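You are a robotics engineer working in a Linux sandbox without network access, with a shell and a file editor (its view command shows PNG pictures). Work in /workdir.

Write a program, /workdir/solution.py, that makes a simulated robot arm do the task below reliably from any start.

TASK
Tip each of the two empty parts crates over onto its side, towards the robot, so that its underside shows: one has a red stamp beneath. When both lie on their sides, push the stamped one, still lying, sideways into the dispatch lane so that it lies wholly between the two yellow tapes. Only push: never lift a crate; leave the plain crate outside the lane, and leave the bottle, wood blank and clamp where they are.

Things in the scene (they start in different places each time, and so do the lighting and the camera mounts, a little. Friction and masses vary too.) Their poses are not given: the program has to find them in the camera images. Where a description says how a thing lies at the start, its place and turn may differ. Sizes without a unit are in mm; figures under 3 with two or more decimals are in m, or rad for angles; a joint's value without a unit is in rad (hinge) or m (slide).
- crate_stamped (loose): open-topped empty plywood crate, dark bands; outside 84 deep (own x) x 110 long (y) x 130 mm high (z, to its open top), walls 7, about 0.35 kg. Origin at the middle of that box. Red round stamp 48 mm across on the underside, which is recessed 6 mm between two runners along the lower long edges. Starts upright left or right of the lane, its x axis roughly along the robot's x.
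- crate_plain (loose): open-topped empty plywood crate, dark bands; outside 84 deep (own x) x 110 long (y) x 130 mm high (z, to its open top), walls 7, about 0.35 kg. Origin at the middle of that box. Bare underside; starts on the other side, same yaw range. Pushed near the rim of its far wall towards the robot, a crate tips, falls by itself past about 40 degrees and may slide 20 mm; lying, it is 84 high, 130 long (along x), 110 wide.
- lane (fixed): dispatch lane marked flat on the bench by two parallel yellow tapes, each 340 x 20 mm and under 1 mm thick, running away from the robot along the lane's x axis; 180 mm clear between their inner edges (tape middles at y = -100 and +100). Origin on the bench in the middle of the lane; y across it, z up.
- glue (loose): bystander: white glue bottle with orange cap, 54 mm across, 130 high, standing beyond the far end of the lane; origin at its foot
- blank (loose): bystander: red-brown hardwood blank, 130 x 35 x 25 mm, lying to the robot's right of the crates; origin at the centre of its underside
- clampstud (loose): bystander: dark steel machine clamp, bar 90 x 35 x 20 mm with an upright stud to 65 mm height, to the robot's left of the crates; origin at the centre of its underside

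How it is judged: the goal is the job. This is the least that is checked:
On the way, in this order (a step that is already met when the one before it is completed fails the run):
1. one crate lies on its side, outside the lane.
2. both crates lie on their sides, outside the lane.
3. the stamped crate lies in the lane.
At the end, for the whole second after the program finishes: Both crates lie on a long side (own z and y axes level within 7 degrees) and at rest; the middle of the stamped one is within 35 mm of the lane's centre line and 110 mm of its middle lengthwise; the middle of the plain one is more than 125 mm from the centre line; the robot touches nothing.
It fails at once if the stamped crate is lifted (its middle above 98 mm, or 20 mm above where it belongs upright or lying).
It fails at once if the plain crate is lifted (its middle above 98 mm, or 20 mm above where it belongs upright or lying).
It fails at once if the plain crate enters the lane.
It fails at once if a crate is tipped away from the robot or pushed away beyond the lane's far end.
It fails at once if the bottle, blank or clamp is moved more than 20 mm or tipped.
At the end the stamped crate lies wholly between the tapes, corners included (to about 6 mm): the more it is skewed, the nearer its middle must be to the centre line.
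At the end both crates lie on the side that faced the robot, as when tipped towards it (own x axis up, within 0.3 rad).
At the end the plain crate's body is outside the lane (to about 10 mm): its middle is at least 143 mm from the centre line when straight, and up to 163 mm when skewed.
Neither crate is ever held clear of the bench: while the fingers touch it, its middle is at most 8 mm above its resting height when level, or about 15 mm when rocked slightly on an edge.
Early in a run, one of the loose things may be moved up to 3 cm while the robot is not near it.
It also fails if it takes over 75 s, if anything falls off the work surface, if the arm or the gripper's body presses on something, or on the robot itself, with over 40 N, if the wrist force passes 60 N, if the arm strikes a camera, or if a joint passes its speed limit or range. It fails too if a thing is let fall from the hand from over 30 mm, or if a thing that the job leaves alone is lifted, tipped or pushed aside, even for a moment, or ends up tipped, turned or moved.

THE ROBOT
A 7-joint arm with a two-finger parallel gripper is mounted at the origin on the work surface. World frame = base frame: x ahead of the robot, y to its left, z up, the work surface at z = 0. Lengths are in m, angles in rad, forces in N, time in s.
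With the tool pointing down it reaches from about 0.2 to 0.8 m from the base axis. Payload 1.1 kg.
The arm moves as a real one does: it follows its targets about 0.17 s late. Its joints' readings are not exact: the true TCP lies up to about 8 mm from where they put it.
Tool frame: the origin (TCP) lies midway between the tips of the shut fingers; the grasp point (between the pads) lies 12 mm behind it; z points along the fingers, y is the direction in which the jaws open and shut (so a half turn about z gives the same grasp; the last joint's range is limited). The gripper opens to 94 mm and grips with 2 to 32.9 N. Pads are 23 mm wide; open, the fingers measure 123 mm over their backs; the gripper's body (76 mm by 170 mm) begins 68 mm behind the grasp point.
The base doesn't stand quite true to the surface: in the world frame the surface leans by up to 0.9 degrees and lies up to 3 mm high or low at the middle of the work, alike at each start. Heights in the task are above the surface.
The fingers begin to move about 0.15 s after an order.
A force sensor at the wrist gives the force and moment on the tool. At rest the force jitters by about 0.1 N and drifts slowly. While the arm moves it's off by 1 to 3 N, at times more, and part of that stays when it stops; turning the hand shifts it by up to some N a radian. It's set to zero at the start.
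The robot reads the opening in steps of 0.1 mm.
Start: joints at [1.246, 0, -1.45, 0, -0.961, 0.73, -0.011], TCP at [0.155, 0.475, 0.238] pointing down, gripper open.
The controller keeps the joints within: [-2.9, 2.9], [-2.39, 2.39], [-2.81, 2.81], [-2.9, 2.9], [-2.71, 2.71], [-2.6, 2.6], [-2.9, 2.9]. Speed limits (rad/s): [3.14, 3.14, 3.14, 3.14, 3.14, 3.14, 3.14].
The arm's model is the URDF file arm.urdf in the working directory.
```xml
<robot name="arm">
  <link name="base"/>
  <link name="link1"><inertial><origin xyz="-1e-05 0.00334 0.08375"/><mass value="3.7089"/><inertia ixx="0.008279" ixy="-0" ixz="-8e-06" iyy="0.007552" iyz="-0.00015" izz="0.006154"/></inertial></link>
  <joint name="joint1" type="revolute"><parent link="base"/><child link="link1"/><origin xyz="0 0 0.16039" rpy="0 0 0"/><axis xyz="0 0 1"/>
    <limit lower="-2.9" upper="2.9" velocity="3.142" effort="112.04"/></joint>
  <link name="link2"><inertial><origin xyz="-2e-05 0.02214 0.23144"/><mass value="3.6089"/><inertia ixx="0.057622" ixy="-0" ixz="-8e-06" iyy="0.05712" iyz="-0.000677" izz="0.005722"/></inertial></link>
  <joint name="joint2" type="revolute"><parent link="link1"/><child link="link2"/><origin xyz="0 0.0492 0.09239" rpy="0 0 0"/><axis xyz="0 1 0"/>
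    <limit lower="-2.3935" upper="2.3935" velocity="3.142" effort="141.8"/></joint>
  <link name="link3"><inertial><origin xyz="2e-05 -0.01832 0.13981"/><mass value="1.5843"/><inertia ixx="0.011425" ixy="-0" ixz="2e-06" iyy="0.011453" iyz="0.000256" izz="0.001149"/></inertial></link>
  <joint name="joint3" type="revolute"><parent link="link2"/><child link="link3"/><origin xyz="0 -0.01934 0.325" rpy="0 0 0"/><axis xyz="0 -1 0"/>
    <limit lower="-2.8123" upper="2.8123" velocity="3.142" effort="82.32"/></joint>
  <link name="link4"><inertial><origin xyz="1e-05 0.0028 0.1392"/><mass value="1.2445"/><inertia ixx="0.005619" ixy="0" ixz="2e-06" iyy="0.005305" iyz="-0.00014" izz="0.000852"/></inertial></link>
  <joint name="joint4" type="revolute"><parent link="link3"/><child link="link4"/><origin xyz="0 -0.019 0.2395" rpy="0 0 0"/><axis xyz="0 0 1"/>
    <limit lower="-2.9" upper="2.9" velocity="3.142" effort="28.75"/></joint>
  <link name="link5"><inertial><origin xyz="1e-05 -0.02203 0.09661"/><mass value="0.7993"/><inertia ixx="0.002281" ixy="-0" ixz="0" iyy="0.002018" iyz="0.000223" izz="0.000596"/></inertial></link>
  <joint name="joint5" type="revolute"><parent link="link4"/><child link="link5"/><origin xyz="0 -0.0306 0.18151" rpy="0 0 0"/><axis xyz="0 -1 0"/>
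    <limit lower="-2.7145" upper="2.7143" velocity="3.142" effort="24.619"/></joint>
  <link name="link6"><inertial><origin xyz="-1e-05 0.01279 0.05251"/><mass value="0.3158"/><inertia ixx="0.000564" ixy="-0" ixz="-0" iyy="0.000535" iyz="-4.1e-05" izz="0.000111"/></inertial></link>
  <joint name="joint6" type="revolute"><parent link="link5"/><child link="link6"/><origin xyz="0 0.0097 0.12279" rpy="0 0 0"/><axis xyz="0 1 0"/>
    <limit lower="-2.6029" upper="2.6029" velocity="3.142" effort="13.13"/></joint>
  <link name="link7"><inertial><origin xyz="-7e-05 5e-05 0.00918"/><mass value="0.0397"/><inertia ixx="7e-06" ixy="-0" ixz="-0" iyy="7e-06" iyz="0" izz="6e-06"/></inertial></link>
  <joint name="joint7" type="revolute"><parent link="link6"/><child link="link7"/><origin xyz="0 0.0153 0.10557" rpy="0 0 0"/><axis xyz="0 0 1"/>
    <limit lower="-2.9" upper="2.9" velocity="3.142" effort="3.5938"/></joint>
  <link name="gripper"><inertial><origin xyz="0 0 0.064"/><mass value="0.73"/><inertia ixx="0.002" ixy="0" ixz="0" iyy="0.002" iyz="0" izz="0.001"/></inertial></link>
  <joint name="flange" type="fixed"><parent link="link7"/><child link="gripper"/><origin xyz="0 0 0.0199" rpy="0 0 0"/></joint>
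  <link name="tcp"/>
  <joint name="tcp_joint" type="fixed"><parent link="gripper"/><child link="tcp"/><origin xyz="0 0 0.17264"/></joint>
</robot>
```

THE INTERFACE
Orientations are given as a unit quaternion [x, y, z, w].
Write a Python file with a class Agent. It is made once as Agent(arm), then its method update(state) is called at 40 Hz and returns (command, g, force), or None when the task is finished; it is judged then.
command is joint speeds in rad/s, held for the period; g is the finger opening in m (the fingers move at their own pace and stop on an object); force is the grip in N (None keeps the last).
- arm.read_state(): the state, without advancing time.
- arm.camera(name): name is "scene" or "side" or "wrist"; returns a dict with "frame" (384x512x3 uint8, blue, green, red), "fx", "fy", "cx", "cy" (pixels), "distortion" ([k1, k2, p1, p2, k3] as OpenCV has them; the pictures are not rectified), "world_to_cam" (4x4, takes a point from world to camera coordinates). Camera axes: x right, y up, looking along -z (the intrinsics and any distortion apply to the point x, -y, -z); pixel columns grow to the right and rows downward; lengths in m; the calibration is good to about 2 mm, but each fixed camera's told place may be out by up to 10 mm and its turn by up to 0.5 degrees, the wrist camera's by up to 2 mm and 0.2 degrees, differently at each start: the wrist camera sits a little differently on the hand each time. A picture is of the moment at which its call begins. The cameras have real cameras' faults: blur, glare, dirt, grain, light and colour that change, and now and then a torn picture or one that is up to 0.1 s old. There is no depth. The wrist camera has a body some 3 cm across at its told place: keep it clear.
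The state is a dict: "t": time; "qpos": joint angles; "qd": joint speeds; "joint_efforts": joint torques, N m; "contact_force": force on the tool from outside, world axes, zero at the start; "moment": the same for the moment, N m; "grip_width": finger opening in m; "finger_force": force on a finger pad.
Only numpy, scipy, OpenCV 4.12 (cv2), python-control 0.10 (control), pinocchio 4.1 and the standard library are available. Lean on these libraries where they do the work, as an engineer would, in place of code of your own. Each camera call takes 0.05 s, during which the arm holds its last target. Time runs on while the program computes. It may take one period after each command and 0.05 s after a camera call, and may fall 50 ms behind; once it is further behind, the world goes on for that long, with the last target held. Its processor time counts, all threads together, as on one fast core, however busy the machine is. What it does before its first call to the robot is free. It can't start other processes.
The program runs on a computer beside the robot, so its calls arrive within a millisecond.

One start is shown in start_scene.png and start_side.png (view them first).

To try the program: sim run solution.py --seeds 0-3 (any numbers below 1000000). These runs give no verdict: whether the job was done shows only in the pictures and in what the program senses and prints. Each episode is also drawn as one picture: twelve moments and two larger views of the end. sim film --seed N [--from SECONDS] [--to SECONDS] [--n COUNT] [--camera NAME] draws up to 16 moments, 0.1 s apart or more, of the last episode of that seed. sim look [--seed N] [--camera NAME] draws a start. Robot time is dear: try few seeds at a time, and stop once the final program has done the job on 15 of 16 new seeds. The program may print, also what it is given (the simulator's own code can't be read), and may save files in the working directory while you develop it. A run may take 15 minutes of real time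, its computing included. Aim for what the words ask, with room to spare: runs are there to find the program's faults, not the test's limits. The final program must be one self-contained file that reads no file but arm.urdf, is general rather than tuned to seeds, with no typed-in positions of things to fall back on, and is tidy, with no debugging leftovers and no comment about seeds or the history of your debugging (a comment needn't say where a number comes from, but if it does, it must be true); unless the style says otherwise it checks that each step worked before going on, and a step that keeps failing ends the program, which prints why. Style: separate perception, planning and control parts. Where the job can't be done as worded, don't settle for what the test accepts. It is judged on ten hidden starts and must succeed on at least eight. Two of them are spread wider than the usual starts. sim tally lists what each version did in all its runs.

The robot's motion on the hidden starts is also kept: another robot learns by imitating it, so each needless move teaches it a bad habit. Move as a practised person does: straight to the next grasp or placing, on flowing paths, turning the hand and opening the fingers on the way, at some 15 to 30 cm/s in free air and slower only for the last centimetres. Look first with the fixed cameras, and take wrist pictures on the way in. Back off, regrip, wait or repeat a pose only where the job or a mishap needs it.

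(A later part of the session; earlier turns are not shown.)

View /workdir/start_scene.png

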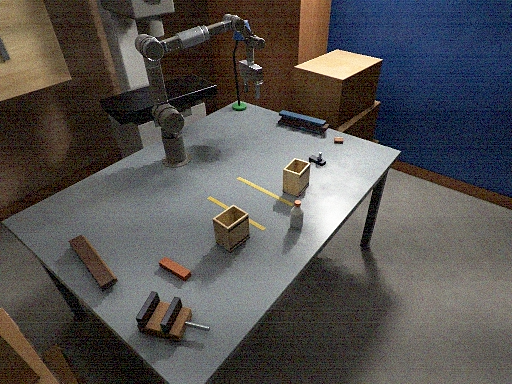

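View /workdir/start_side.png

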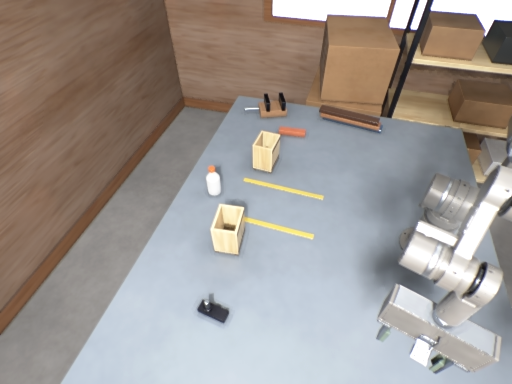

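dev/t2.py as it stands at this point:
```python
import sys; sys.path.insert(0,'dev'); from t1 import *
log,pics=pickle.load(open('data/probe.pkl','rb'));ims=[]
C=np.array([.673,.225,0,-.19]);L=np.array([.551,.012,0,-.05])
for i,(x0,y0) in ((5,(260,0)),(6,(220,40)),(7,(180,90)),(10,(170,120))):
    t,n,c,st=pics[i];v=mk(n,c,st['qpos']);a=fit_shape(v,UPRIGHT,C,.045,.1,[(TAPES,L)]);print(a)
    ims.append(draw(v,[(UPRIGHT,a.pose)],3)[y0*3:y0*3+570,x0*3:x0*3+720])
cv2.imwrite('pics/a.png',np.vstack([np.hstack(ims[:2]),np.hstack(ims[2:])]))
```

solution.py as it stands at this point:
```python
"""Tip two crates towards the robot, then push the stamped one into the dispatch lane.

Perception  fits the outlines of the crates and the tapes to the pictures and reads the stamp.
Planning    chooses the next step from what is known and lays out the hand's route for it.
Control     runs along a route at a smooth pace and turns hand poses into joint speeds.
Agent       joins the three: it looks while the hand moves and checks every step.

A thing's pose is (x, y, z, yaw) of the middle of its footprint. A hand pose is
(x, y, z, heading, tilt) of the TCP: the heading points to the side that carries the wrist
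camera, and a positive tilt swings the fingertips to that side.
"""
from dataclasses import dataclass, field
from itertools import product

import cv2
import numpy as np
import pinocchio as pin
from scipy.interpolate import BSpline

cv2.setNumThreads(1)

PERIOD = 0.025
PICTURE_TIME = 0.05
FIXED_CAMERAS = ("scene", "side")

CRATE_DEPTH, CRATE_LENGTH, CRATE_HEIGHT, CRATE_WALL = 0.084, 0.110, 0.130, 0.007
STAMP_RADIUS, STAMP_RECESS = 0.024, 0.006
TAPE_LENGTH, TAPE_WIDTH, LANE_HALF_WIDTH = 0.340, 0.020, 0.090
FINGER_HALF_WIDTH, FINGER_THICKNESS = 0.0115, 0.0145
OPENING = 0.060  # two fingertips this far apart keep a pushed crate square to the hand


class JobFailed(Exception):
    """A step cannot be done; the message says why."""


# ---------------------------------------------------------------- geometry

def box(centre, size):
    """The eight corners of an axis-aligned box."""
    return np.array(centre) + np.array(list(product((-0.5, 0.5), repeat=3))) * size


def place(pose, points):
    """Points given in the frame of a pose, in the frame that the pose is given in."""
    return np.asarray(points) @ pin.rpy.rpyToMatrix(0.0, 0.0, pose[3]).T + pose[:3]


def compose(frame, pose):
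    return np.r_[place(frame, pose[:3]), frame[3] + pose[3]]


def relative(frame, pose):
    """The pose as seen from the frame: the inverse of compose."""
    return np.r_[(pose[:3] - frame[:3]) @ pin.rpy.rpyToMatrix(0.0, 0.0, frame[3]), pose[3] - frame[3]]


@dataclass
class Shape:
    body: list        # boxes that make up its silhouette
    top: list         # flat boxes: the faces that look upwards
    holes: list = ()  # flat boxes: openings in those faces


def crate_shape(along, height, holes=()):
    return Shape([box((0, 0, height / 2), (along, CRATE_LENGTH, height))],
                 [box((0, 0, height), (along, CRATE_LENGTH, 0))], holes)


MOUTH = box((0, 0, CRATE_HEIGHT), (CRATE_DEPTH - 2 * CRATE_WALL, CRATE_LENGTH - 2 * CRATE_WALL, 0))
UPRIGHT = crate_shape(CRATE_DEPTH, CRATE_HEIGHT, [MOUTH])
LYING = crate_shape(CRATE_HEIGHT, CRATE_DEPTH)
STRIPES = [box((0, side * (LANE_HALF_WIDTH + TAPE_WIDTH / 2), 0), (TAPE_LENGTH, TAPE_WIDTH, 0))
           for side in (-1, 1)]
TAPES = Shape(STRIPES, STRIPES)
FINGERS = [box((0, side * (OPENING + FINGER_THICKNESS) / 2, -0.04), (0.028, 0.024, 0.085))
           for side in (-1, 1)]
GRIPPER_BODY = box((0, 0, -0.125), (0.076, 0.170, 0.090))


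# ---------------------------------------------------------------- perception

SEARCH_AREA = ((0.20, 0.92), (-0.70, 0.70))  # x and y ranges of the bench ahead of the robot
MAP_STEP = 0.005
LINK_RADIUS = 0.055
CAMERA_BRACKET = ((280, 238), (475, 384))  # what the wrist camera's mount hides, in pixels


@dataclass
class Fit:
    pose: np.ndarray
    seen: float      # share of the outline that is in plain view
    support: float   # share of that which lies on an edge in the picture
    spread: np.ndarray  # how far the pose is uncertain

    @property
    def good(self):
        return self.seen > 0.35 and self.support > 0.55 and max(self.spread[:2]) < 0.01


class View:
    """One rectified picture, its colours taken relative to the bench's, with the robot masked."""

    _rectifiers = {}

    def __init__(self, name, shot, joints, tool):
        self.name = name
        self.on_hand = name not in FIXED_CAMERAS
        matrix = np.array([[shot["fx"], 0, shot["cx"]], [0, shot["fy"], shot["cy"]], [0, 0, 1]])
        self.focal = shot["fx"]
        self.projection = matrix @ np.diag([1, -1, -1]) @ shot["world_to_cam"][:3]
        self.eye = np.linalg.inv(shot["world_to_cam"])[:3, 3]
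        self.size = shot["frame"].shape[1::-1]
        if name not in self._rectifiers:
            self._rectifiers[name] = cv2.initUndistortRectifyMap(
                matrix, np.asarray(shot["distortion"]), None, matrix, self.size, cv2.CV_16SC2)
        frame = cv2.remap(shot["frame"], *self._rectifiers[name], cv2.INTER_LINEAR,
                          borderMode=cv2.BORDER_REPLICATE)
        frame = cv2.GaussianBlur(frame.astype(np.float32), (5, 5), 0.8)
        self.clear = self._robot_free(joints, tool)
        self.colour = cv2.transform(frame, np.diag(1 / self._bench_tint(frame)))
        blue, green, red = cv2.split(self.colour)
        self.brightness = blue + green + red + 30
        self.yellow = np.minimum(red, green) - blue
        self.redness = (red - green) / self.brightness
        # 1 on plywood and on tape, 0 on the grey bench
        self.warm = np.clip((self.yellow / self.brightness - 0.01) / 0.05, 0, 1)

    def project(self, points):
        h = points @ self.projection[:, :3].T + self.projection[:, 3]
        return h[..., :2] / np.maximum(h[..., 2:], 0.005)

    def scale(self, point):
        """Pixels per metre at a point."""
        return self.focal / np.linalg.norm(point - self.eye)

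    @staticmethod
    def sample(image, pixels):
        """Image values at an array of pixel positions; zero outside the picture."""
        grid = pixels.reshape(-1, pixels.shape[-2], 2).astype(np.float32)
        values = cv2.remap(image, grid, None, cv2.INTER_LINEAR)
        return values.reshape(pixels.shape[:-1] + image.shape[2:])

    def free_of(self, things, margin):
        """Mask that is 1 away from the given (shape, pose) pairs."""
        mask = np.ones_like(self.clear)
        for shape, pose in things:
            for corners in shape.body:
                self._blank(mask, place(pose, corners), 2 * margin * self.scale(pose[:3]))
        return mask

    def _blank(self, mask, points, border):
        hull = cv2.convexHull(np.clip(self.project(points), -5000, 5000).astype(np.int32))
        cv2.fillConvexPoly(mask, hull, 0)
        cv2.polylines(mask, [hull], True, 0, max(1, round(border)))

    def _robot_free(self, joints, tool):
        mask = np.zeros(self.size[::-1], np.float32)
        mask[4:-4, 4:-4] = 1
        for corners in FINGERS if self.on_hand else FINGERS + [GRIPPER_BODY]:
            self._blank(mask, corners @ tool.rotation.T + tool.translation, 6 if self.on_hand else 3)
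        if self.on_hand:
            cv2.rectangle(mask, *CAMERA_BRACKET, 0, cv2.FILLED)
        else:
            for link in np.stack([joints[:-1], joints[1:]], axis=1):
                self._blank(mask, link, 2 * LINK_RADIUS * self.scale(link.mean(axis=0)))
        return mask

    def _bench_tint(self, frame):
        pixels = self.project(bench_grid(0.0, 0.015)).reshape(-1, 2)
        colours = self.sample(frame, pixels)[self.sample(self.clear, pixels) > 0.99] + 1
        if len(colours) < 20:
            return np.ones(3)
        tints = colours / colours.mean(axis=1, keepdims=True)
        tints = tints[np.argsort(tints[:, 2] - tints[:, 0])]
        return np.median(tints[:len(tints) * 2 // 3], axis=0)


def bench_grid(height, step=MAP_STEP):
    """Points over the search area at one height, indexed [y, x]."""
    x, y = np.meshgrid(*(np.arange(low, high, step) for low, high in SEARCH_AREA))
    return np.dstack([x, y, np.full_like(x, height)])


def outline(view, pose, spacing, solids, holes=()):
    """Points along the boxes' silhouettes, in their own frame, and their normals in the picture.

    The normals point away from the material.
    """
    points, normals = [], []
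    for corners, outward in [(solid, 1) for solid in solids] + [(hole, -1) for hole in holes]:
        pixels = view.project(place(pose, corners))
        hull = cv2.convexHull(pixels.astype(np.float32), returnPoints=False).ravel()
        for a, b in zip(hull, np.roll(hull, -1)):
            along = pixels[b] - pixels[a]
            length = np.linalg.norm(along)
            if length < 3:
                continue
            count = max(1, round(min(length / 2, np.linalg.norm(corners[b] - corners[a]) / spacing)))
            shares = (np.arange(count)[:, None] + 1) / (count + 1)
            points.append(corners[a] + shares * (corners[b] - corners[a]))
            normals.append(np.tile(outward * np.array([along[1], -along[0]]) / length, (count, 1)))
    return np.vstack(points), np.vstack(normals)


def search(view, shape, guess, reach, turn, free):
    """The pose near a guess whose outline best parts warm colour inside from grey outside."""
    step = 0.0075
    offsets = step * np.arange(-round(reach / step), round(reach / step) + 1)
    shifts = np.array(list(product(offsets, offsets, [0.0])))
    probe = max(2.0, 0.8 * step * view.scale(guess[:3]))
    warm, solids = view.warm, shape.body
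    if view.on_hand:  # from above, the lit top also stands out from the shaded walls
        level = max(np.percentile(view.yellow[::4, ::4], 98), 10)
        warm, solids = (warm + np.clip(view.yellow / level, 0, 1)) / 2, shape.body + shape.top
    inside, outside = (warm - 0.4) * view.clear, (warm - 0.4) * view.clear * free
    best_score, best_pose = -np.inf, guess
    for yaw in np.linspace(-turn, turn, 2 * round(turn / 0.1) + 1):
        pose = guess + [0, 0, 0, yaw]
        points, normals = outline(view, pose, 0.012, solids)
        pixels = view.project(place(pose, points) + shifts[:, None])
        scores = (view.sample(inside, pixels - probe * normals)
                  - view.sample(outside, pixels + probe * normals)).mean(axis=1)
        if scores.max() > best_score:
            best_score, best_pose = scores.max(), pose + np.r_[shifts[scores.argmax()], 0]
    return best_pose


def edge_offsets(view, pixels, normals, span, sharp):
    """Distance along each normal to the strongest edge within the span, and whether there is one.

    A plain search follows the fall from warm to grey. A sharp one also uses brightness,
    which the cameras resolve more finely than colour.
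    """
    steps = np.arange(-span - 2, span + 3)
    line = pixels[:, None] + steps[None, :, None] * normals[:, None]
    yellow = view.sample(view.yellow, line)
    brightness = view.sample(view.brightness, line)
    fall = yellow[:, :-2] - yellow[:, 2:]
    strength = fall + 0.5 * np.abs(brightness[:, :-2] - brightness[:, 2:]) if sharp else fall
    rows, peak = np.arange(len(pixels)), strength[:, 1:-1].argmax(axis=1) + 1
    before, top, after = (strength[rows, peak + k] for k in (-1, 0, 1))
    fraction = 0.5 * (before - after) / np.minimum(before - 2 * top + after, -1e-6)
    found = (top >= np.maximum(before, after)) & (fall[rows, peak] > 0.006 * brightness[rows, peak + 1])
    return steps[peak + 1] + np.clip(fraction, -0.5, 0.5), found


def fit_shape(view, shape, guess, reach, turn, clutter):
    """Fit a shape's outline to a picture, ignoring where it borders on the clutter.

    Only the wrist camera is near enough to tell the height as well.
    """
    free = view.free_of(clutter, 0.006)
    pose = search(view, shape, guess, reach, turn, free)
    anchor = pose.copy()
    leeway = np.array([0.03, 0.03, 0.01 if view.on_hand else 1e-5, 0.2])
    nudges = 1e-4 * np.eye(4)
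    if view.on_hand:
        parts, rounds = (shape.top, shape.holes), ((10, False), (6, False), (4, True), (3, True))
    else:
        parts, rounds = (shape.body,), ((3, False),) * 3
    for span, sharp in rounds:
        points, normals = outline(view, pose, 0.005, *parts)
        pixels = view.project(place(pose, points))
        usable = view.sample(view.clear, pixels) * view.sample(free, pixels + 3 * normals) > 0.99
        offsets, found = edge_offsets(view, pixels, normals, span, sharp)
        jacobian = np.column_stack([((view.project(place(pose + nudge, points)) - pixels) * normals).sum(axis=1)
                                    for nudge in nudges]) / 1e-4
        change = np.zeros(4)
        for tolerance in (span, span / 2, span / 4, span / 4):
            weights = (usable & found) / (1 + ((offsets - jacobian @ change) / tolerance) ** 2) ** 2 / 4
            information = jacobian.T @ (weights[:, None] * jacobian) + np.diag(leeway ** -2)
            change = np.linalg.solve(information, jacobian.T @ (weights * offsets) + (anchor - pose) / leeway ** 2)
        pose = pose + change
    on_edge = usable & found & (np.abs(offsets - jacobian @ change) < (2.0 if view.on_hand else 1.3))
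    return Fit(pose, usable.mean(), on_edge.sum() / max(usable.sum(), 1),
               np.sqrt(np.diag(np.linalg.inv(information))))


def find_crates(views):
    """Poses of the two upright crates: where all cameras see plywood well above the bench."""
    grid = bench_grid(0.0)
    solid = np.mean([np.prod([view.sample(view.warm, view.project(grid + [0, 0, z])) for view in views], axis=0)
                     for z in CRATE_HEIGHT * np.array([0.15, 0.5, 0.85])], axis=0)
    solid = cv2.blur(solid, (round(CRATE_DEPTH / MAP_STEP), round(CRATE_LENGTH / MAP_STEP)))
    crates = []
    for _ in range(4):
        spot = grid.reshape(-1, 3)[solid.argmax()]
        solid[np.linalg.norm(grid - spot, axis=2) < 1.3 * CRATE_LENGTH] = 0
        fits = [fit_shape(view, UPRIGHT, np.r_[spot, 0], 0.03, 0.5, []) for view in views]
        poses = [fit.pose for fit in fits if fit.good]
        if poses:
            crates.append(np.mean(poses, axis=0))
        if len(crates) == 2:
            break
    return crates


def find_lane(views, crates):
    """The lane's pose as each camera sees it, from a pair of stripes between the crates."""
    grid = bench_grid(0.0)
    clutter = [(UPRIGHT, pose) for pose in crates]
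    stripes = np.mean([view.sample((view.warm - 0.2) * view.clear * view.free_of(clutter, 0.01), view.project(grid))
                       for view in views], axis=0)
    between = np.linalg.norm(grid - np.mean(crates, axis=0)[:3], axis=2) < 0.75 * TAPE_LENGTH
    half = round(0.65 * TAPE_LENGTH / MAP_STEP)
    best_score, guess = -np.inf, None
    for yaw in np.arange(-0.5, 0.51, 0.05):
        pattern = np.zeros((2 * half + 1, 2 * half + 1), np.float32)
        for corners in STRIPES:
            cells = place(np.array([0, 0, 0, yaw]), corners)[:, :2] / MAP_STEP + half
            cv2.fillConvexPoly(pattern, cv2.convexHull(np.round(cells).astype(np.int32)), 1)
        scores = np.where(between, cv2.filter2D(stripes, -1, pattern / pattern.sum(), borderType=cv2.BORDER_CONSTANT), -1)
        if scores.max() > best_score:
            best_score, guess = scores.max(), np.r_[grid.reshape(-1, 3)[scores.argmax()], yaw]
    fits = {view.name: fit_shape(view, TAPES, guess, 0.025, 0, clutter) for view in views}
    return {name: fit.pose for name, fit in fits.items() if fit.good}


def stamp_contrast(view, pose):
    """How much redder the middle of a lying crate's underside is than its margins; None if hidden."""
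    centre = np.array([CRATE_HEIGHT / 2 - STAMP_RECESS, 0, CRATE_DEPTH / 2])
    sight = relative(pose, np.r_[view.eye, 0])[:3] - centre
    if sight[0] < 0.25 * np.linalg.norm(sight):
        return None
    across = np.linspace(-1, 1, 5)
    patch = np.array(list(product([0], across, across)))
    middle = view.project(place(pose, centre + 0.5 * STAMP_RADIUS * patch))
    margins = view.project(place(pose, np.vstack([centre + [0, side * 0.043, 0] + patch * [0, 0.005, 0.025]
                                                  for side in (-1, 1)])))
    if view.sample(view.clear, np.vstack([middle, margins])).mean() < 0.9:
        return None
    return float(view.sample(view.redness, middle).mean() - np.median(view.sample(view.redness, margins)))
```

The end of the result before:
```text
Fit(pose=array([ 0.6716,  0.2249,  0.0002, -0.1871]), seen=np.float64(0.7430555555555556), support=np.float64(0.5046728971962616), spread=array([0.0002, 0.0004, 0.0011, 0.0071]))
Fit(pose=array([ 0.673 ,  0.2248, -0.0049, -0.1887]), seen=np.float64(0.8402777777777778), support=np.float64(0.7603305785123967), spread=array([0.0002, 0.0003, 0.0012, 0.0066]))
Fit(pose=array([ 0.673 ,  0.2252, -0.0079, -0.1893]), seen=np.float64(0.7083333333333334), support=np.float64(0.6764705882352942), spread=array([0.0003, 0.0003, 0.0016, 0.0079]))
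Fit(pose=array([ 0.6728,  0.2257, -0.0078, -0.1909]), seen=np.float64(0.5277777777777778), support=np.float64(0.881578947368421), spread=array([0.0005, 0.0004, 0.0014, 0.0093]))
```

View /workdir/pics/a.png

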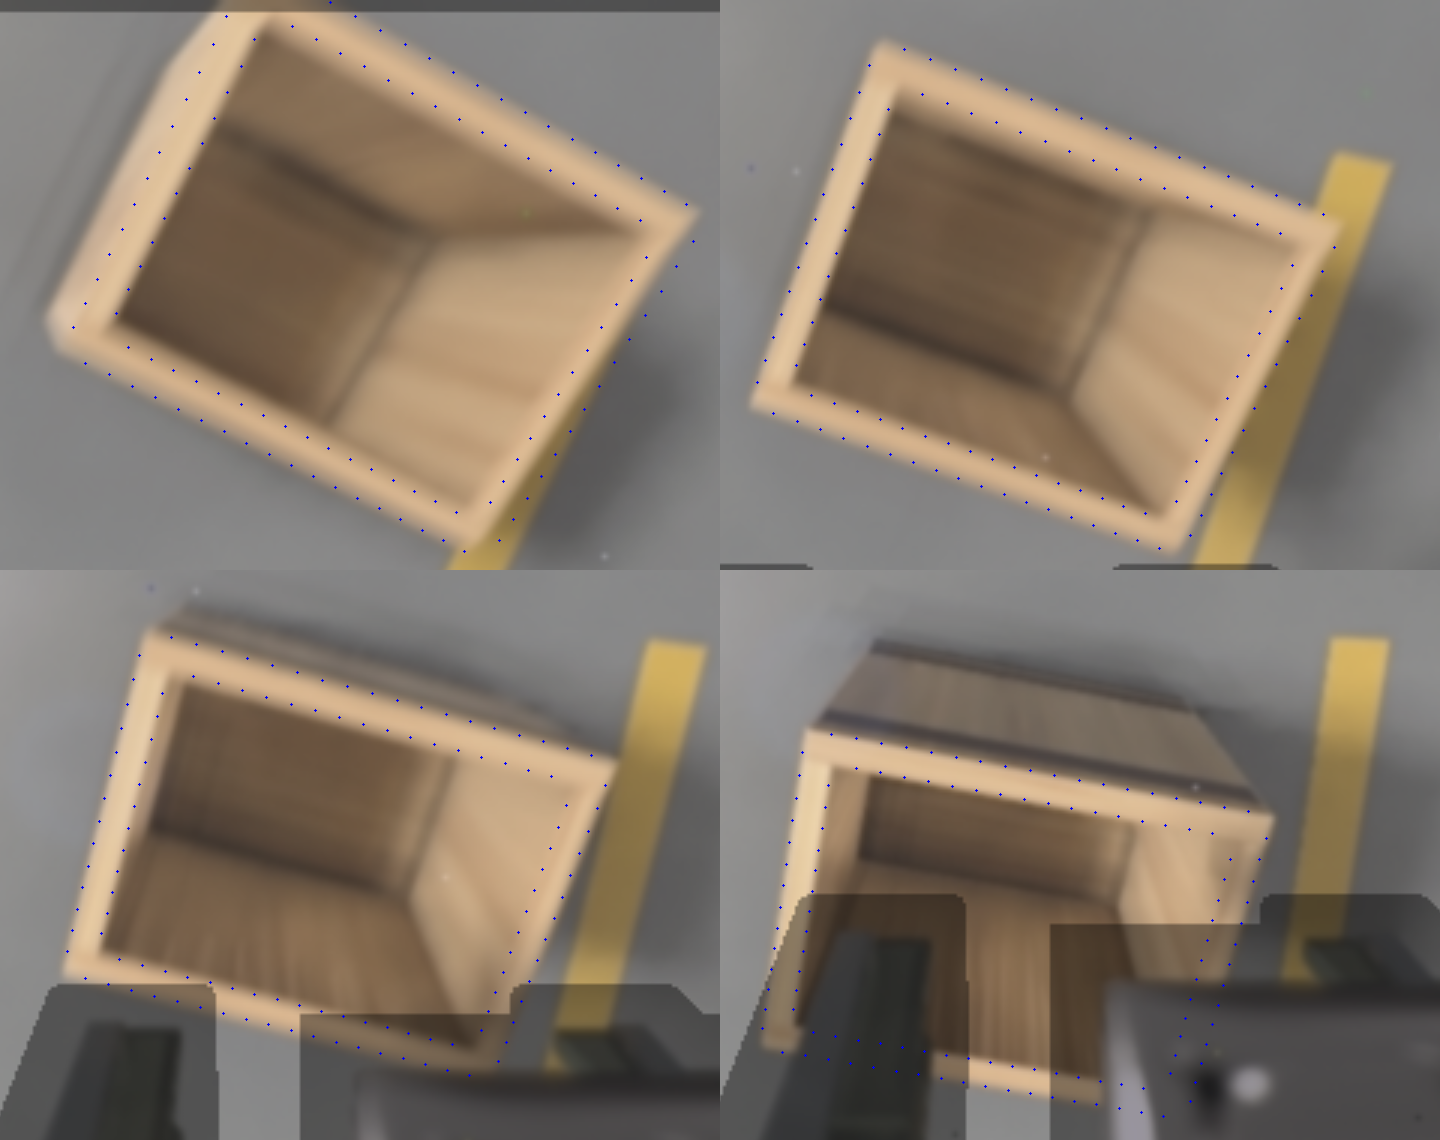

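```bash
cd /workdir; python3 - <<'E'
s=open('solution.py').read()
def rep(a,b):
    global s
    assert s.count(a)==1,a
    s=s.replace(a,b)
s+='''

def consensus(fits, floor):
    """Weighted median of several fits, which ignores the odd late or torn picture."""
    poses = np.array([fit.pose for fit in fits])
    weights = 1 / (np.array([fit.spread for fit in fits]) ** 2 + floor ** 2)
    result = []
    for values, weight in zip(poses.T, weights.T):
        order = values.argsort()
        ranks = np.cumsum(weight[order]) - weight[order] / 2
        result.append(np.interp(weight.sum() / 2, ranks, values[order]))
    return np.array(result)


@dataclass(eq=False)
class Crate:
    pose: np.ndarray
    lying: bool = False
    confirmed: bool = True   # seen since it was last pushed
    still_from: float = 0.0  # when it can be expected to have come to rest
    former_pose: np.ndarray = None  # where it stood upright
    far_fits: list = field(default_factory=list)
    near_fits: list = field(default_factory=list)
    stamp_readings: list = field(default_factory=list)

    @property
    def shape(self):
        return LYING if self.lying else UPRIGHT

    @property
    def agreeing_fits(self):
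        """How many wrist pictures bear out the pose."""
        return sum(np.linalg.norm(fit.pose[:3] - self.pose[:3]) < 0.006 for fit in self.near_fits)

    @property
    def stamp(self):
        return max(self.stamp_readings, default=None)

    def expect(self, pose, lying, still_from):
        """Note what a push should have done to the crate, to be checked by the cameras."""
        if not self.lying:
            self.former_pose = self.pose
        self.pose, self.lying, self.still_from, self.confirmed = pose, lying, still_from, False
        self.far_fits, self.near_fits = [], []


class World:
    """What is known of the crates and the lane.

    Poses are kept as the wrist camera sees them, since that is where the hand will find them.
    The fixed cameras measure from the lane, which takes out their mounting errors.
    """

    def __init__(self, crates, lane_by_camera):
        self.crates = [Crate(pose) for pose in crates]
        self.lane_by_camera = lane_by_camera
        self.lane = np.mean(list(lane_by_camera.values()), axis=0)
        self.lane_fits = [Fit(self.lane, 1, 1, FAR_SPREAD)]

    @classmethod
    def survey(cls, views):
        """The world as the fixed cameras show it at the start, or None if something is missing."""
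        crates = find_crates(views)
        lanes = find_lane(views, crates) if len(crates) == 2 else {}
        if lanes and np.prod([relative(next(iter(lanes.values())), pose)[1] for pose in crates]) < 0:
            return cls(crates, lanes)
        return None

    def observe(self, view, now):
        if view.on_hand or view.name not in self.lane_by_camera:
            self._observe_lane(view)
        for crate in self.crates:
            if now >= crate.still_from:
                self._observe_crate(view, crate)

    def _observe_lane(self, view):
        fit = fit_shape(view, TAPES, self.lane, 0.025, 0, [(crate.shape, crate.pose) for crate in self.crates])
        if not view.on_hand:
            if fit.good:
                self.lane_by_camera[view.name] = fit.pose
        elif fit.seen > 0.08 and fit.support > 0.8:
            self.lane_fits.append(fit)
            self.lane = consensus(self.lane_fits, NEAR_SPREAD)

    def _observe_crate(self, view, crate):
        if view.on_hand and not view.shows(crate.pose[:3] + crate.shape.top[0].mean(axis=0)):
            return
        lane = self.lane_by_camera.get(view.name, self.lane)
        guesses = [(crate.lying, crate.pose)]
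        if crate.lying and not crate.confirmed and not view.on_hand:
            guesses += [(False, compose(crate.former_pose, np.array([-slid, 0, 0, 0]))) for slid in (0.02, 0.09)]
        for lying, pose in guesses:
            guess = compose(lane, relative(self.lane, pose))
            fit = fit_shape(view, LYING if lying else UPRIGHT, guess, 0.05, 0.2, [(TAPES, lane)])
            if fit.good:
                break
        else:
            return
        reading = stamp_contrast(view, fit.pose) if lying else None
        if reading is not None:
            crate.stamp_readings.append(reading)
        if view.on_hand:
            crate.near_fits.append(fit)
        else:
            crate.far_fits.append(Fit(compose(self.lane, relative(lane, fit.pose)), fit.seen, fit.support, FAR_SPREAD))
        crate.lying, crate.confirmed = lying, True
        crate.pose = consensus(crate.far_fits[-2:] + crate.near_fits[-5:], NEAR_SPREAD)

    def stamped(self):
        """The crate that is most likely stamped, and whether its stamp has been seen."""
        doubt = 0.9 * STAMP_CONTRAST
        plain, stamped = sorted(self.crates, key=lambda crate: doubt if crate.stamp is None else crate.stamp)
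        return stamped, (stamped.stamp or 0) > max(STAMP_CONTRAST, 2 * (plain.stamp or 0))

    def corners_across(self, crate):
        """Where a lying crate's corners are, measured across the lane from its centre line."""
        return place(relative(self.lane, crate.pose), LYING.body[0])[:, 1]


# ---------------------------------------------------------------- planning

FREE_SPEED, DESCENT_SPEED, TOUCH_SPEED, STROKE_SPEED = 0.28, 0.18, 0.06, 0.15
STANDOFF = 0.020          # between fingers and crate while the hand comes down
TIP_HEIGHT = CRATE_HEIGHT - 0.016
TIP_ANGLE = np.radians(52)
VIEW_HEIGHT = 0.215       # the wrist camera sees a whole upright crate from here
CLEAR_HEIGHT = 0.155      # above everything on the bench
PUSH_HEIGHT = 0.035
PUSH_TILT = 0.2           # the fingertips lead, so that they touch low on the wall
PUSH_CURVATURE = 2.5      # rad/m that two fingers can steer a crate by
FALL_TIME = 0.5
MARGIN = 0.008            # wanted between a crate and the inner edge of a tape


@dataclass
class Plan:
    """The control points of a route: rows of (x, y, z, heading, tilt, speed)."""
    approach: list    # through free air, up to where the hand commits itself
    stroke: list      # down to the crate and through the push
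    departure: list
    end_speed: float = 0.0


def waypoint(frame, along, across, height, speed, heading=0.0, tilt=0.0):
    return np.r_[compose(frame, np.array([along, across, height, heading])), tilt, speed]


def lead_in(start, point, distance):
    """A point short of the given one, so that the hand has done its turning as it arrives."""
    back = np.r_[start[:2] - point[:2], np.zeros(4)]
    return point + back * min(0.4, distance / max(np.linalg.norm(back), 1e-6))


@dataclass(frozen=True)
class Tip:
    """Push the far wall just under the rim, along the arc that it takes round the near foot."""
    crate: Crate
    name = "tip a crate"
    tries = 3

    def plan(self, world, start):
        pose, wall = self.crate.pose, CRATE_DEPTH / 2 + FINGER_HALF_WIDTH
        over = waypoint(pose, 0.0, 0, VIEW_HEIGHT, FREE_SPEED)
        approach = [lead_in(start, over, 0.10), over,
                    waypoint(pose, wall + STANDOFF, 0, VIEW_HEIGHT - 0.015, DESCENT_SPEED)]
        stroke = [waypoint(pose, wall + STANDOFF + 0.003, 0, CRATE_HEIGHT + 0.02, DESCENT_SPEED),
                  waypoint(pose, wall + STANDOFF, 0, TIP_HEIGHT + 0.002, DESCENT_SPEED),
                  waypoint(pose, wall + 0.008, 0, TIP_HEIGHT - 0.005, TOUCH_SPEED)]
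        height = 0.0
        for angle in np.linspace(0, TIP_ANGLE, 8):
            along = wall - CRATE_DEPTH * (1 - np.cos(angle)) - TIP_HEIGHT * np.sin(angle)
            height = max(height, CRATE_DEPTH * np.sin(angle) + TIP_HEIGHT * np.cos(angle))
            stroke.append(waypoint(pose, along, 0, height, np.interp(angle, [0.05, 0.35], [TOUCH_SPEED, STROKE_SPEED])))
        return Plan(approach, stroke, [], STROKE_SPEED)

    def is_ready(self, world):
        return self.crate.agreeing_fits >= 2

    def conclude(self, world, now):
        fallen = compose(self.crate.pose, np.array([-(CRATE_DEPTH + CRATE_HEIGHT) / 2, 0, 0, 0]))
        self.crate.expect(fallen, True, now + FALL_TIME)


@dataclass(frozen=True)
class Slide:
    """Push a lying crate sideways to a line along the lane, straightening it on the way."""
    crate: Crate
    goal: float  # distance of that line from the lane's centre line
    name = "slide a crate"
    tries = 3

    def track(self, world):
        """The crate's poses along the push, and the side it moves to."""
        x, y, z, yaw = relative(world.lane, self.crate.pose)
        travel = self.goal - y
        shares = np.linspace(0, 1, 7)
        turn = np.clip(yaw, -PUSH_CURVATURE * abs(travel), PUSH_CURVATURE * abs(travel))
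        yaws = yaw - turn * np.minimum(1, shares / 0.85)
        xs = x - np.r_[0, np.cumsum(np.tan((yaws[1:] + yaws[:-1]) / 2) * np.diff(shares) * travel)]
        xs += shares * np.clip(np.clip(xs[-1], -0.06, 0.06) - xs[-1], -0.25 * abs(travel), 0.25 * abs(travel))
        poses = np.column_stack([xs, y + shares * travel, np.full_like(xs, z), yaws])
        return [compose(world.lane, pose) for pose in poses], np.sign(travel)

    def plan(self, world, start):
        poses, side = self.track(world)

        def beside(pose, gap, height, speed):
            across = -side * (CRATE_LENGTH / 2 + FINGER_HALF_WIDTH + gap)
            return waypoint(pose, 0.004, across, height, speed, side * np.pi / 2, PUSH_TILT)

        first, last = poses[0], poses[-1]
        above = beside(first, STANDOFF, CLEAR_HEIGHT, FREE_SPEED)
        approach = [lead_in(start, above, 0.06), above, beside(first, STANDOFF + 0.002, CRATE_DEPTH + 0.025, DESCENT_SPEED)]
        stroke = [beside(first, STANDOFF, PUSH_HEIGHT + 0.03, DESCENT_SPEED),
                  beside(first, STANDOFF - 0.002, PUSH_HEIGHT, DESCENT_SPEED),
                  beside(first, 0.004, PUSH_HEIGHT, TOUCH_SPEED), beside(first, 0, PUSH_HEIGHT, TOUCH_SPEED)]
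        stroke += [beside(pose, 0, PUSH_HEIGHT, STROKE_SPEED) for pose in poses[1:]]
        stroke += 2 * [beside(last, 0, PUSH_HEIGHT, TOUCH_SPEED)]
        departure = [beside(last, 0.015, PUSH_HEIGHT + 0.015, FREE_SPEED), beside(last, 0.02, CRATE_DEPTH, FREE_SPEED),
                     beside(last, 0.02, CLEAR_HEIGHT, FREE_SPEED)]
        return Plan(approach, stroke, departure)

    def is_ready(self, world):
        return all(crate.confirmed for crate in world.crates) and world.stamped()[1]

    def conclude(self, world, now):
        self.crate.expect(self.track(world)[0][-1], True, now + 0.3)


@dataclass(frozen=True)
class Peek:
    """Turn the wrist camera on an underside that the fixed cameras cannot read."""
    crate: Crate
    name = "find the stamp"
    tries = 1

    def plan(self, world, start):
        post = waypoint(self.crate.pose, CRATE_HEIGHT / 2 + 0.02, 0, CLEAR_HEIGHT, FREE_SPEED, tilt=-0.35)
        return Plan([lead_in(start, post, 0.06), post, post], [post], [])

    def is_ready(self, world):
        return False

    def conclude(self, world, now):
        pass


def next_step(world, hand, peeked):
    """The step that is due, or None when the job seems done.

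    `peeked` is None while the fixed cameras may yet show the stamp, and after that the crates
    that the wrist camera has been turned on.
    """
    upright = [crate for crate in world.crates if not crate.lying]
    if upright:
        return Tip(min(upright, key=lambda crate: np.linalg.norm(crate.pose[:2] - hand[:2])))
    stamped, certain = world.stamped()
    plain = next(crate for crate in world.crates if crate is not stamped)
    if not certain and peeked is not None:
        return Peek(plain if stamped in peeked else stamped)
    side = np.sign(relative(world.lane, plain.pose)[1])
    if certain and plain.confirmed and min(side * world.corners_across(plain)) < LANE_HALF_WIDTH + MARGIN:
        return Slide(plain, side * (LANE_HALF_WIDTH + TAPE_WIDTH + CRATE_LENGTH / 2 + MARGIN))
    if max(abs(world.corners_across(stamped))) > LANE_HALF_WIDTH - MARGIN:
        return Slide(stamped, 0.0)
    return None


# ---------------------------------------------------------------- control

ACCELERATION = 0.7
TURN_LEVER = 0.16  # metres of route that one radian of hand turn counts for
JOINT_SPEED = 2.4
JOINT_RANGE = np.array([2.9, 2.39, 2.81, 2.9, 2.71, 2.6, 2.9]) - 0.05


class Route:
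    """Runs along the B-spline of a plan. Corrections to the plan are eased in on the way.

    The hand stops at the end of the approach unless `cleared` has been set by then.
    """

    SAMPLES = 24  # per span of the spline
    METRIC = np.array([1, 1, 1, TURN_LEVER, TURN_LEVER])

    def __init__(self, pose, rate, plan):
        self.speed = np.linalg.norm(rate * self.METRIC)
        self.head = [np.r_[pose, FREE_SPEED], np.r_[pose + 0.2 * rate, FREE_SPEED]]
        self.retarget(plan)
        self.points, self.eased = self.goal.copy(), self.goal.copy()
        spans = len(self.points) - 3
        knots = np.r_[[0] * 3, np.arange(spans + 1), [spans] * 3]
        self.basis = BSpline.design_matrix(np.linspace(0, spans, spans * self.SAMPLES + 1), knots, 3).toarray()
        self.indices = np.arange(len(self.basis))
        self.gate = min(len(plan.approach), spans) * self.SAMPLES
        self.release = min(len(plan.approach) + len(plan.stroke) - 1, spans) * self.SAMPLES
        self.end_speed = plan.end_speed
        self.index, self.cleared = 0.0, False
        self.pose, self.rate = pose, rate

    def retarget(self, plan):
        self.goal = np.array(self.head + plan.approach + plan.stroke + plan.departure)

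    @property
    def at_gate(self):
        return self.index >= self.gate - 1e-6

    @property
    def released(self):
        return self.index >= self.release - 1e-6

    @property
    def finished(self):
        return self.index >= self.indices[-1] - 1e-6

    def advance(self, duration):
        blend = 1 - np.exp(-duration / 0.08)
        self.eased += blend * (self.goal - self.eased)
        self.points += blend * (self.eased - self.points)
        path = self.basis @ self.points
        chords = np.diff(path[:, :5], axis=0) * self.METRIC
        lengths = np.linalg.norm(chords, axis=1) + 1e-7
        distance = np.r_[0, np.cumsum(lengths)]
        limit = path[:, 5].copy()
        bends = np.linalg.norm(np.diff(chords / lengths[:, None], axis=0), axis=1) / (lengths[1:] + lengths[:-1]) * 2
        limit[1:-1] = np.minimum(limit[1:-1], np.sqrt(ACCELERATION / (bends + 1e-6)))
        stop = self.indices[-1] if self.cleared else self.gate
        limit[stop] = self.end_speed if self.cleared else 0
        # The fastest pace from which every later limit can still be met.
        braking = np.minimum.accumulate((limit ** 2 + 2 * ACCELERATION * distance)[::-1])[::-1]
        here = np.interp(self.index, self.indices, distance)
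        ahead = here + self.speed * duration / 2
        allowed = np.sqrt(max(np.interp(ahead, distance, braking) - 2 * ACCELERATION * ahead, 0.015 ** 2))
        self.speed = np.clip(allowed, self.speed - 2 * ACCELERATION * duration, self.speed + ACCELERATION * duration)
        self.index = min(np.interp(here + self.speed * duration, distance, self.indices), stop)
        span = min(int(self.index), len(lengths) - 1)
        self.pose = path[span, :5] + (self.index - span) * (path[span + 1, :5] - path[span, :5])
        if self.index >= stop:
            self.speed = min(self.speed, limit[stop])
        self.rate = self.speed * chords[span] / lengths[span] / self.METRIC


class Servo:
    """Turns hand poses into joint speeds, keeping the spare joint near the start posture."""

    def __init__(self):
        self.model = pin.buildModelFromUrdf("arm.urdf")
        self.data = self.model.createData()
        self.tcp = self.model.getFrameId("tcp")
        self.target = self.posture = None

    def start(self, q):
        self.target, self.posture = q.copy(), q.copy()

    def skeleton(self, q):
        """The joints' positions and the tool's frame."""
        pin.framesForwardKinematics(self.model, self.data, q)
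        return np.array([joint.translation for joint in self.data.oMi]), self.data.oMf[self.tcp].copy()

    def hand_pose(self, q):
        tool = self.skeleton(q)[1]
        camera_side = -tool.rotation[:, 0]
        return np.r_[tool.translation, np.arctan2(camera_side[1], camera_side[0]), np.arcsin(camera_side[2])]

    def command(self, pose):
        """Joint speeds that bring the arm's target to the pose in one period."""
        rotation = pin.rpy.rpyToMatrix(0.0, np.pi - pose[4], pose[3])
        weights = np.array([1, 1, 1, 0.2, 0.2, 0.2])
        pull = 0.01 * np.array([0, 0, 1, 1, 1, 1, 0])
        q = self.target + pull * (self.posture - self.target)
        for _ in range(4):
            tool = self.skeleton(q)[1]
            error = weights * np.r_[pose[:3] - tool.translation, pin.log3(rotation @ tool.rotation.T)]
            jacobian = weights[:, None] * pin.computeFrameJacobian(
                self.model, self.data, q, self.tcp, pin.LOCAL_WORLD_ALIGNED)
            q = q + jacobian.T @ np.linalg.solve(jacobian @ jacobian.T + 4e-4 * np.eye(6), error)
            q = np.clip(q, -JOINT_RANGE, JOINT_RANGE)
        speeds = (q - self.target) / PERIOD
        speeds /= max(1, np.abs(speeds).max() / JOINT_SPEED)
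        self.target = self.target + speeds * PERIOD
        return speeds


# ---------------------------------------------------------------- the job

PICTURE_INTERVAL = 0.15
WRIST_RANGE = 0.20   # how near a crate the wrist pictures begin
PATIENCE = 1.5       # how long the hand waits for a usable picture
FORCE_LIMIT = 14.0   # far more than tipping or sliding a crate takes


class Agent:
    """Runs the job as a generator that yields one joint speed command per period."""

    def __init__(self, arm):
        self.arm = arm
        self.servo = Servo()
        self.job = self._job()
        self.state = self.world = self.route = None
        self.route_time = self.picture_time = 0.0
        self.pictures_since_push = 0
        self.peeked = None

    def update(self, state):
        self.state = state
        try:
            return next(self.job), OPENING, None
        except StopIteration:
            print("Done: the stamped crate lies in the lane and the plain one outside it.")
        except JobFailed as reason:
            print(f"Giving up: {reason}.")
        return None

    def _job(self):
        self.servo.start(self.state["qpos"])
        self.world = self._survey()
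        tries = Counter()
        while (step := self._next_step()) is not None:
            if tries[step] >= step.tries:
                raise JobFailed(f"could not {step.name} in {step.tries} tries")
            if (yield from self._approach(step)):
                tries[step] += 1
                yield from self._stroke(step)
            if self._next_step() is None:
                yield from self._check_result()

    def _next_step(self):
        return next_step(self.world, self.servo.hand_pose(self.state["qpos"]), self.peeked)

    def _survey(self):
        for _ in range(5):
            world = World.survey([self._picture(name) for name in FIXED_CAMERAS])
            if world is not None:
                return world
        raise JobFailed("the cameras do not show two upright crates with the lane between them")

    def _approach(self, step):
        """Travel to the step's crate, looking on the way. False if another step proves due."""
        self._set_route(step.plan)
        start, deadline = self.route.pose, np.inf
        while not (self.route.at_gate and self.route.cleared):
            now = self.state["t"]
            if self.route.at_gate:
                deadline = min(deadline, now + PATIENCE)
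            if now > deadline:
                self._settle_for_less(step)
            if (yield from self._move(self._camera_for(step))):
                if self._next_step() != step:
                    return False
                self.route.retarget(step.plan(self.world, start))
            self.route.cleared |= step.is_ready(self.world)
        return True

    def _settle_for_less(self, step):
        """The pictures have not settled the step in time: go on if that is safe."""
        if isinstance(step, Peek):
            self.peeked.append(step.crate)
        elif isinstance(step, Slide) or not (step.crate.far_fits or step.crate.near_fits):
            raise JobFailed("a crate is not to be seen where it should be")
        self.route.cleared = True

    def _stroke(self, step):
        """Run the rest of the route, backing off if the hand meets something solid."""
        free_force = self.state["contact_force"]
        while not self.route.released:
            if np.linalg.norm(self.state["contact_force"] - free_force) > FORCE_LIMIT:
                yield from self._back_off(step.crate)
                return
            yield from self._move()
        step.conclude(self.world, self.state["t"])
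        self.pictures_since_push = 0
        while not self.route.finished:
            yield from self._move(self._camera_for(None))

    def _back_off(self, crate):
        print("The hand met something solid; backing off.")
        pose = self.servo.hand_pose(self.state["qpos"])
        away = (pose[:2] - crate.pose[:2]) / np.linalg.norm(pose[:2] - crate.pose[:2])
        points = [np.r_[pose[:2] + 0.01 * away, height, pose[3:], DESCENT_SPEED]
                  for height in np.linspace(pose[2] + 0.01, VIEW_HEIGHT, 3)]
        self.route = Route(pose, np.zeros(5), Plan([], [], points))
        self.route.cleared = True
        while not self.route.finished:
            yield from self._move()
        crate.expect(crate.pose, crate.lying, self.state["t"])

    def _check_result(self):
        """Look until both crates have been seen since they were last pushed, and the arm is at rest."""
        deadline = self.state["t"] + 2 * PATIENCE
        while not all(crate.confirmed for crate in self.world.crates) or np.abs(self.state["qd"]).max() > 0.05:
            if self.state["t"] > deadline:
                raise JobFailed("a crate is not to be seen where it should be")
            yield from self._move(self._camera_for(None))

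    def _camera_for(self, step):
        """The camera whose picture is wanted now, if any."""
        world, now = self.world, self.state["t"]
        if now < self.picture_time + PICTURE_INTERVAL - PERIOD - 1e-3:
            return None
        all_lying = all(crate.lying for crate in world.crates)
        settled = all(now + PERIOD >= crate.still_from for crate in world.crates)
        in_doubt = not all(crate.confirmed for crate in world.crates) or (all_lying and not world.stamped()[1])
        waiting = self.route.at_gate or self.pictures_since_push < 3
        if settled and waiting and (in_doubt or self.route.at_gate):
            self.pictures_since_push += 1
            return ("scene", "side", "wrist")[(self.pictures_since_push - 1) % 3]
        if step is not None and now >= step.crate.still_from and step.crate.agreeing_fits < 3:
            hand = self.servo.hand_pose(self.state["qpos"])
            if np.linalg.norm(hand[:2] - step.crate.pose[:2]) < WRIST_RANGE:
                return "wrist"
        return None

    def _set_route(self, plan_from):
        if self.route is None:
            pose, rate = self.servo.hand_pose(self.servo.target), np.zeros(5)
            self.route_time = self.state["t"]
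        else:
            pose, rate = self.route.pose, self.route.rate
        self.route = Route(pose, rate, plan_from(self.world, pose))

    def _move(self, camera=None):
        """One period along the route, followed by a picture if a camera is named.

        The arm's target stands still during a picture, so it is sent half that time ahead.
        """
        until = self.state["t"] + PERIOD + (PICTURE_TIME / 2 if camera else 0)
        self.route.advance(np.clip(until - self.route_time, PERIOD / 2, PERIOD + PICTURE_TIME))
        self.route_time = until
        yield self.servo.command(self.route.pose)
        if camera:
            self.world.observe(self._picture(camera), self.picture_time)
        return camera is not None

    def _picture(self, name):
        self.picture_time = self.state["t"]
        view = View(name, self.arm.camera(name), *self.servo.skeleton(self.state["qpos"]))
        self.state = self.arm.read_state()
        return view
'''
rep("from dataclasses import","from collections import Counter\nfrom dataclasses import")
rep("CAMERA_BRACKET = (","""FAR_SPREAD = np.array([0.007, 0.007, 0.01, 0.04])    # pose errors of the fixed cameras
NEAR_SPREAD = np.array([0.002, 0.002, 0.002, 0.01])  # and of the wrist camera
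STAMP_CONTRAST = 0.04
CAMERA_BRACKET = (""")
rep('''    def scale(self, point):''','''    def shows(self, point):
        pixel = self.project(point)
        return bool(np.all((pixel > 20) & (pixel < np.array(self.size) - 20)))

    def scale(self, point):''')
rep('''    strength = fall + 0.5 * np.abs(brightness[:, :-2] - brightness[:, 2:]) if sharp else fall
''','''    dimming = brightness[:, :-2] - brightness[:, 2:]
    strength = fall + 0.5 * (np.abs(dimming) if sharp else np.maximum(dimming, 0)) if view.on_hand else fall
''')
open('solution.py','w').write(s)
E
cat > dev/kin.py <<'E'
import sys; sys.path.insert(0,'.'); from solution import *
np.set_printoptions(precision=3,suppress=True,linewidth=200)
def sim(lane,cs,which,plot=None):
    w=World([compose(lane,np.array(c)) for c in cs],{'scene':lane}); sv=Servo(); sv.start(np.array([1.246,0,-1.45,0,-.961,.73,-.011]))
    pose,rate=sv.hand_pose(sv.target),np.zeros(5);t=0;L=[]
    for k,step in enumerate((Tip(w.crates[0]),Tip(w.crates[1]),Slide(w.crates[which],0.))):
        r=Route(pose,rate,step.plan(w,pose));r.cleared=True;cp=step.crate.pose.copy();tg=None
        while not r.finished:
            r.advance(PERIOD);c=sv.command(r.pose);t+=PERIOD
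            if r.at_gate and tg is None: tg=t
            L.append(np.r_[t,k,r.pose,r.speed,np.abs(c).max(),np.linalg.norm(sv.hand_pose(sv.target)[:3]-r.pose[:3]),relative(cp,r.pose[:4])[:3],sv.target,r.at_gate,r.released])
        step.conclude(w,t);pose,rate=r.pose,r.rate;print('   step',k,'gate %.2f end %.2f'%(tg,t),end='')
    L=np.array(L);print('\n max qd %.2f err %.4f'%(L[:,8].max(),L[:,9].max()),L[:,13:20].min(0),L[:,13:20].max(0));return L
def plot(Ls):
    im=np.full((1000,1800,3),255,'u1')
    def pl(x,y,ox,oy,s,c): cv2.polylines(im,[np.c_[ox+s*np.array(x),oy-s*np.array(y)].astype(int)],False,c,1,cv2.LINE_AA)
    for L,c in zip(Ls,((255,0,0),(0,0,255))):
        pl(L[:,2],L[:,3],0,350,600,c); pl(L[:,0]/20,L[:,7]/4,20,980,2800,c)
        for k in(0,1):
            M=L[(L[:,1]==k)&(abs(L[:,11])<.1)];pl(M[:,10]-.0115,M[:,12],800,600,2200,c)
        M=L[(L[:,1]==2)&(abs(L[:,11])<.2)];pl(M[:,11],M[:,12],1450,600,2200,c)
    pl([-.042,-.042,.042,.042],[0,.13,.13,0],800,600,2200,(0,0,0));pl([-.0665,-.0665,.0665,.0665],[0,.084,.084,0],1450,600,2200,(0,0,0))
    for v in(0,.1,.2,.3): pl([0,.62],[v/4,v/4],20,980,2800,(200,200,200))
    cv2.imwrite('pics/a.png',im)
n=np.array([.53,.02,0,0]);cs=[[.1,.21,0,.15],[.1,-.21,0,-.15]]
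plot([sim(n,cs,0),sim(n,cs,1)])
for l in([.58,.2,0,.1],[.58,-.2,0,-.1],[.45,0,0,0]):
    for w in(0,1): sim(np.array(l),[[.13,.23,0,-.35],[.13,-.23,0,.35]],w)
E
python3 dev/kin.py
```

View /workdir/pics/a.png

```text
   step 0 gate 2.50 end 4.30   step 1 gate 6.28 end 8.10   step 2 gate 10.43 end 13.43
 max qd 1.37 err 0.0000 [-0.318 -0.018 -1.579 -0.198 -0.966  0.505 -0.168] [ 1.245  0.76  -0.714  0.001 -0.663  1.017  2.085]
   step 0 gate 2.50 end 4.30   step 1 gate 6.28 end 8.10   step 2 gate 9.65 end 12.65
 max qd 2.01 err 0.0000 [-0.601 -0.018 -1.573 -0.    -0.966  0.49  -2.053] [ 1.245  0.76  -0.714  0.201 -0.663  1.017  0.231]
   step 0 gate 2.60 end 4.40   step 1 gate 6.73 end 8.53   step 2 gate 11.53 end 15.13
 max qd 2.40 err 0.0168 [-0.077  0.    -1.45  -0.184 -0.961  0.692 -0.526] [1.245 1.475 0.001 0.005 0.011 1.927 2.571]
   step 0 gate 2.60 end 4.40   step 1 gate 6.73 end 8.53   step 2 gate 10.08 end 13.68
 max qd 2.40 err 0.0168 [-0.292  0.    -1.453 -0.    -0.961  0.505 -2.318] [1.245 1.39  0.001 0.208 0.011 1.82  0.881]
   step 0 gate 3.32 end 5.13   step 1 gate 7.45 end 9.25   step 2 gate 12.25 end 15.85
 max qd 2.40 err 0.0168 [-0.646 -0.088 -1.545 -0.209 -0.991  0.516 -0.894] [1.245 1.39  0.006 0.014 0.011 1.832 2.305]
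   step 0 gate 3.32 end 5.13   step 1 gate 7.45 end 9.25   step 2 gate 10.80 end 14.40
 max qd 2.40 err 0.0168 [-0.781 -0.088 -1.545 -0.    -0.991  0.694 -2.583] [1.245 1.475 0.006 0.183 0.011 1.929 0.51 ]
   step 0 gate 2.50 end 4.30   step 1 gate 6.63 end 8.43   step 2 gate 11.43 end 15.03
 max qd 1.56 err 0.0000 [-0.468 -0.045 -1.84  -0.198 -0.996  0.406 -0.816] [ 1.245  0.605 -0.972  0.011 -0.734  0.888  2.583]
   step 0 gate 2.50 end 4.30   step 1 gate 6.63 end 8.43   step 2 gate 9.98 end 13.58
 max qd 1.97 err 0.0000 [-0.669 -0.046 -1.835 -0.    -1.003  0.407 -2.598] [ 1.245  0.607 -0.972  0.196 -0.734  0.882  0.799]
```

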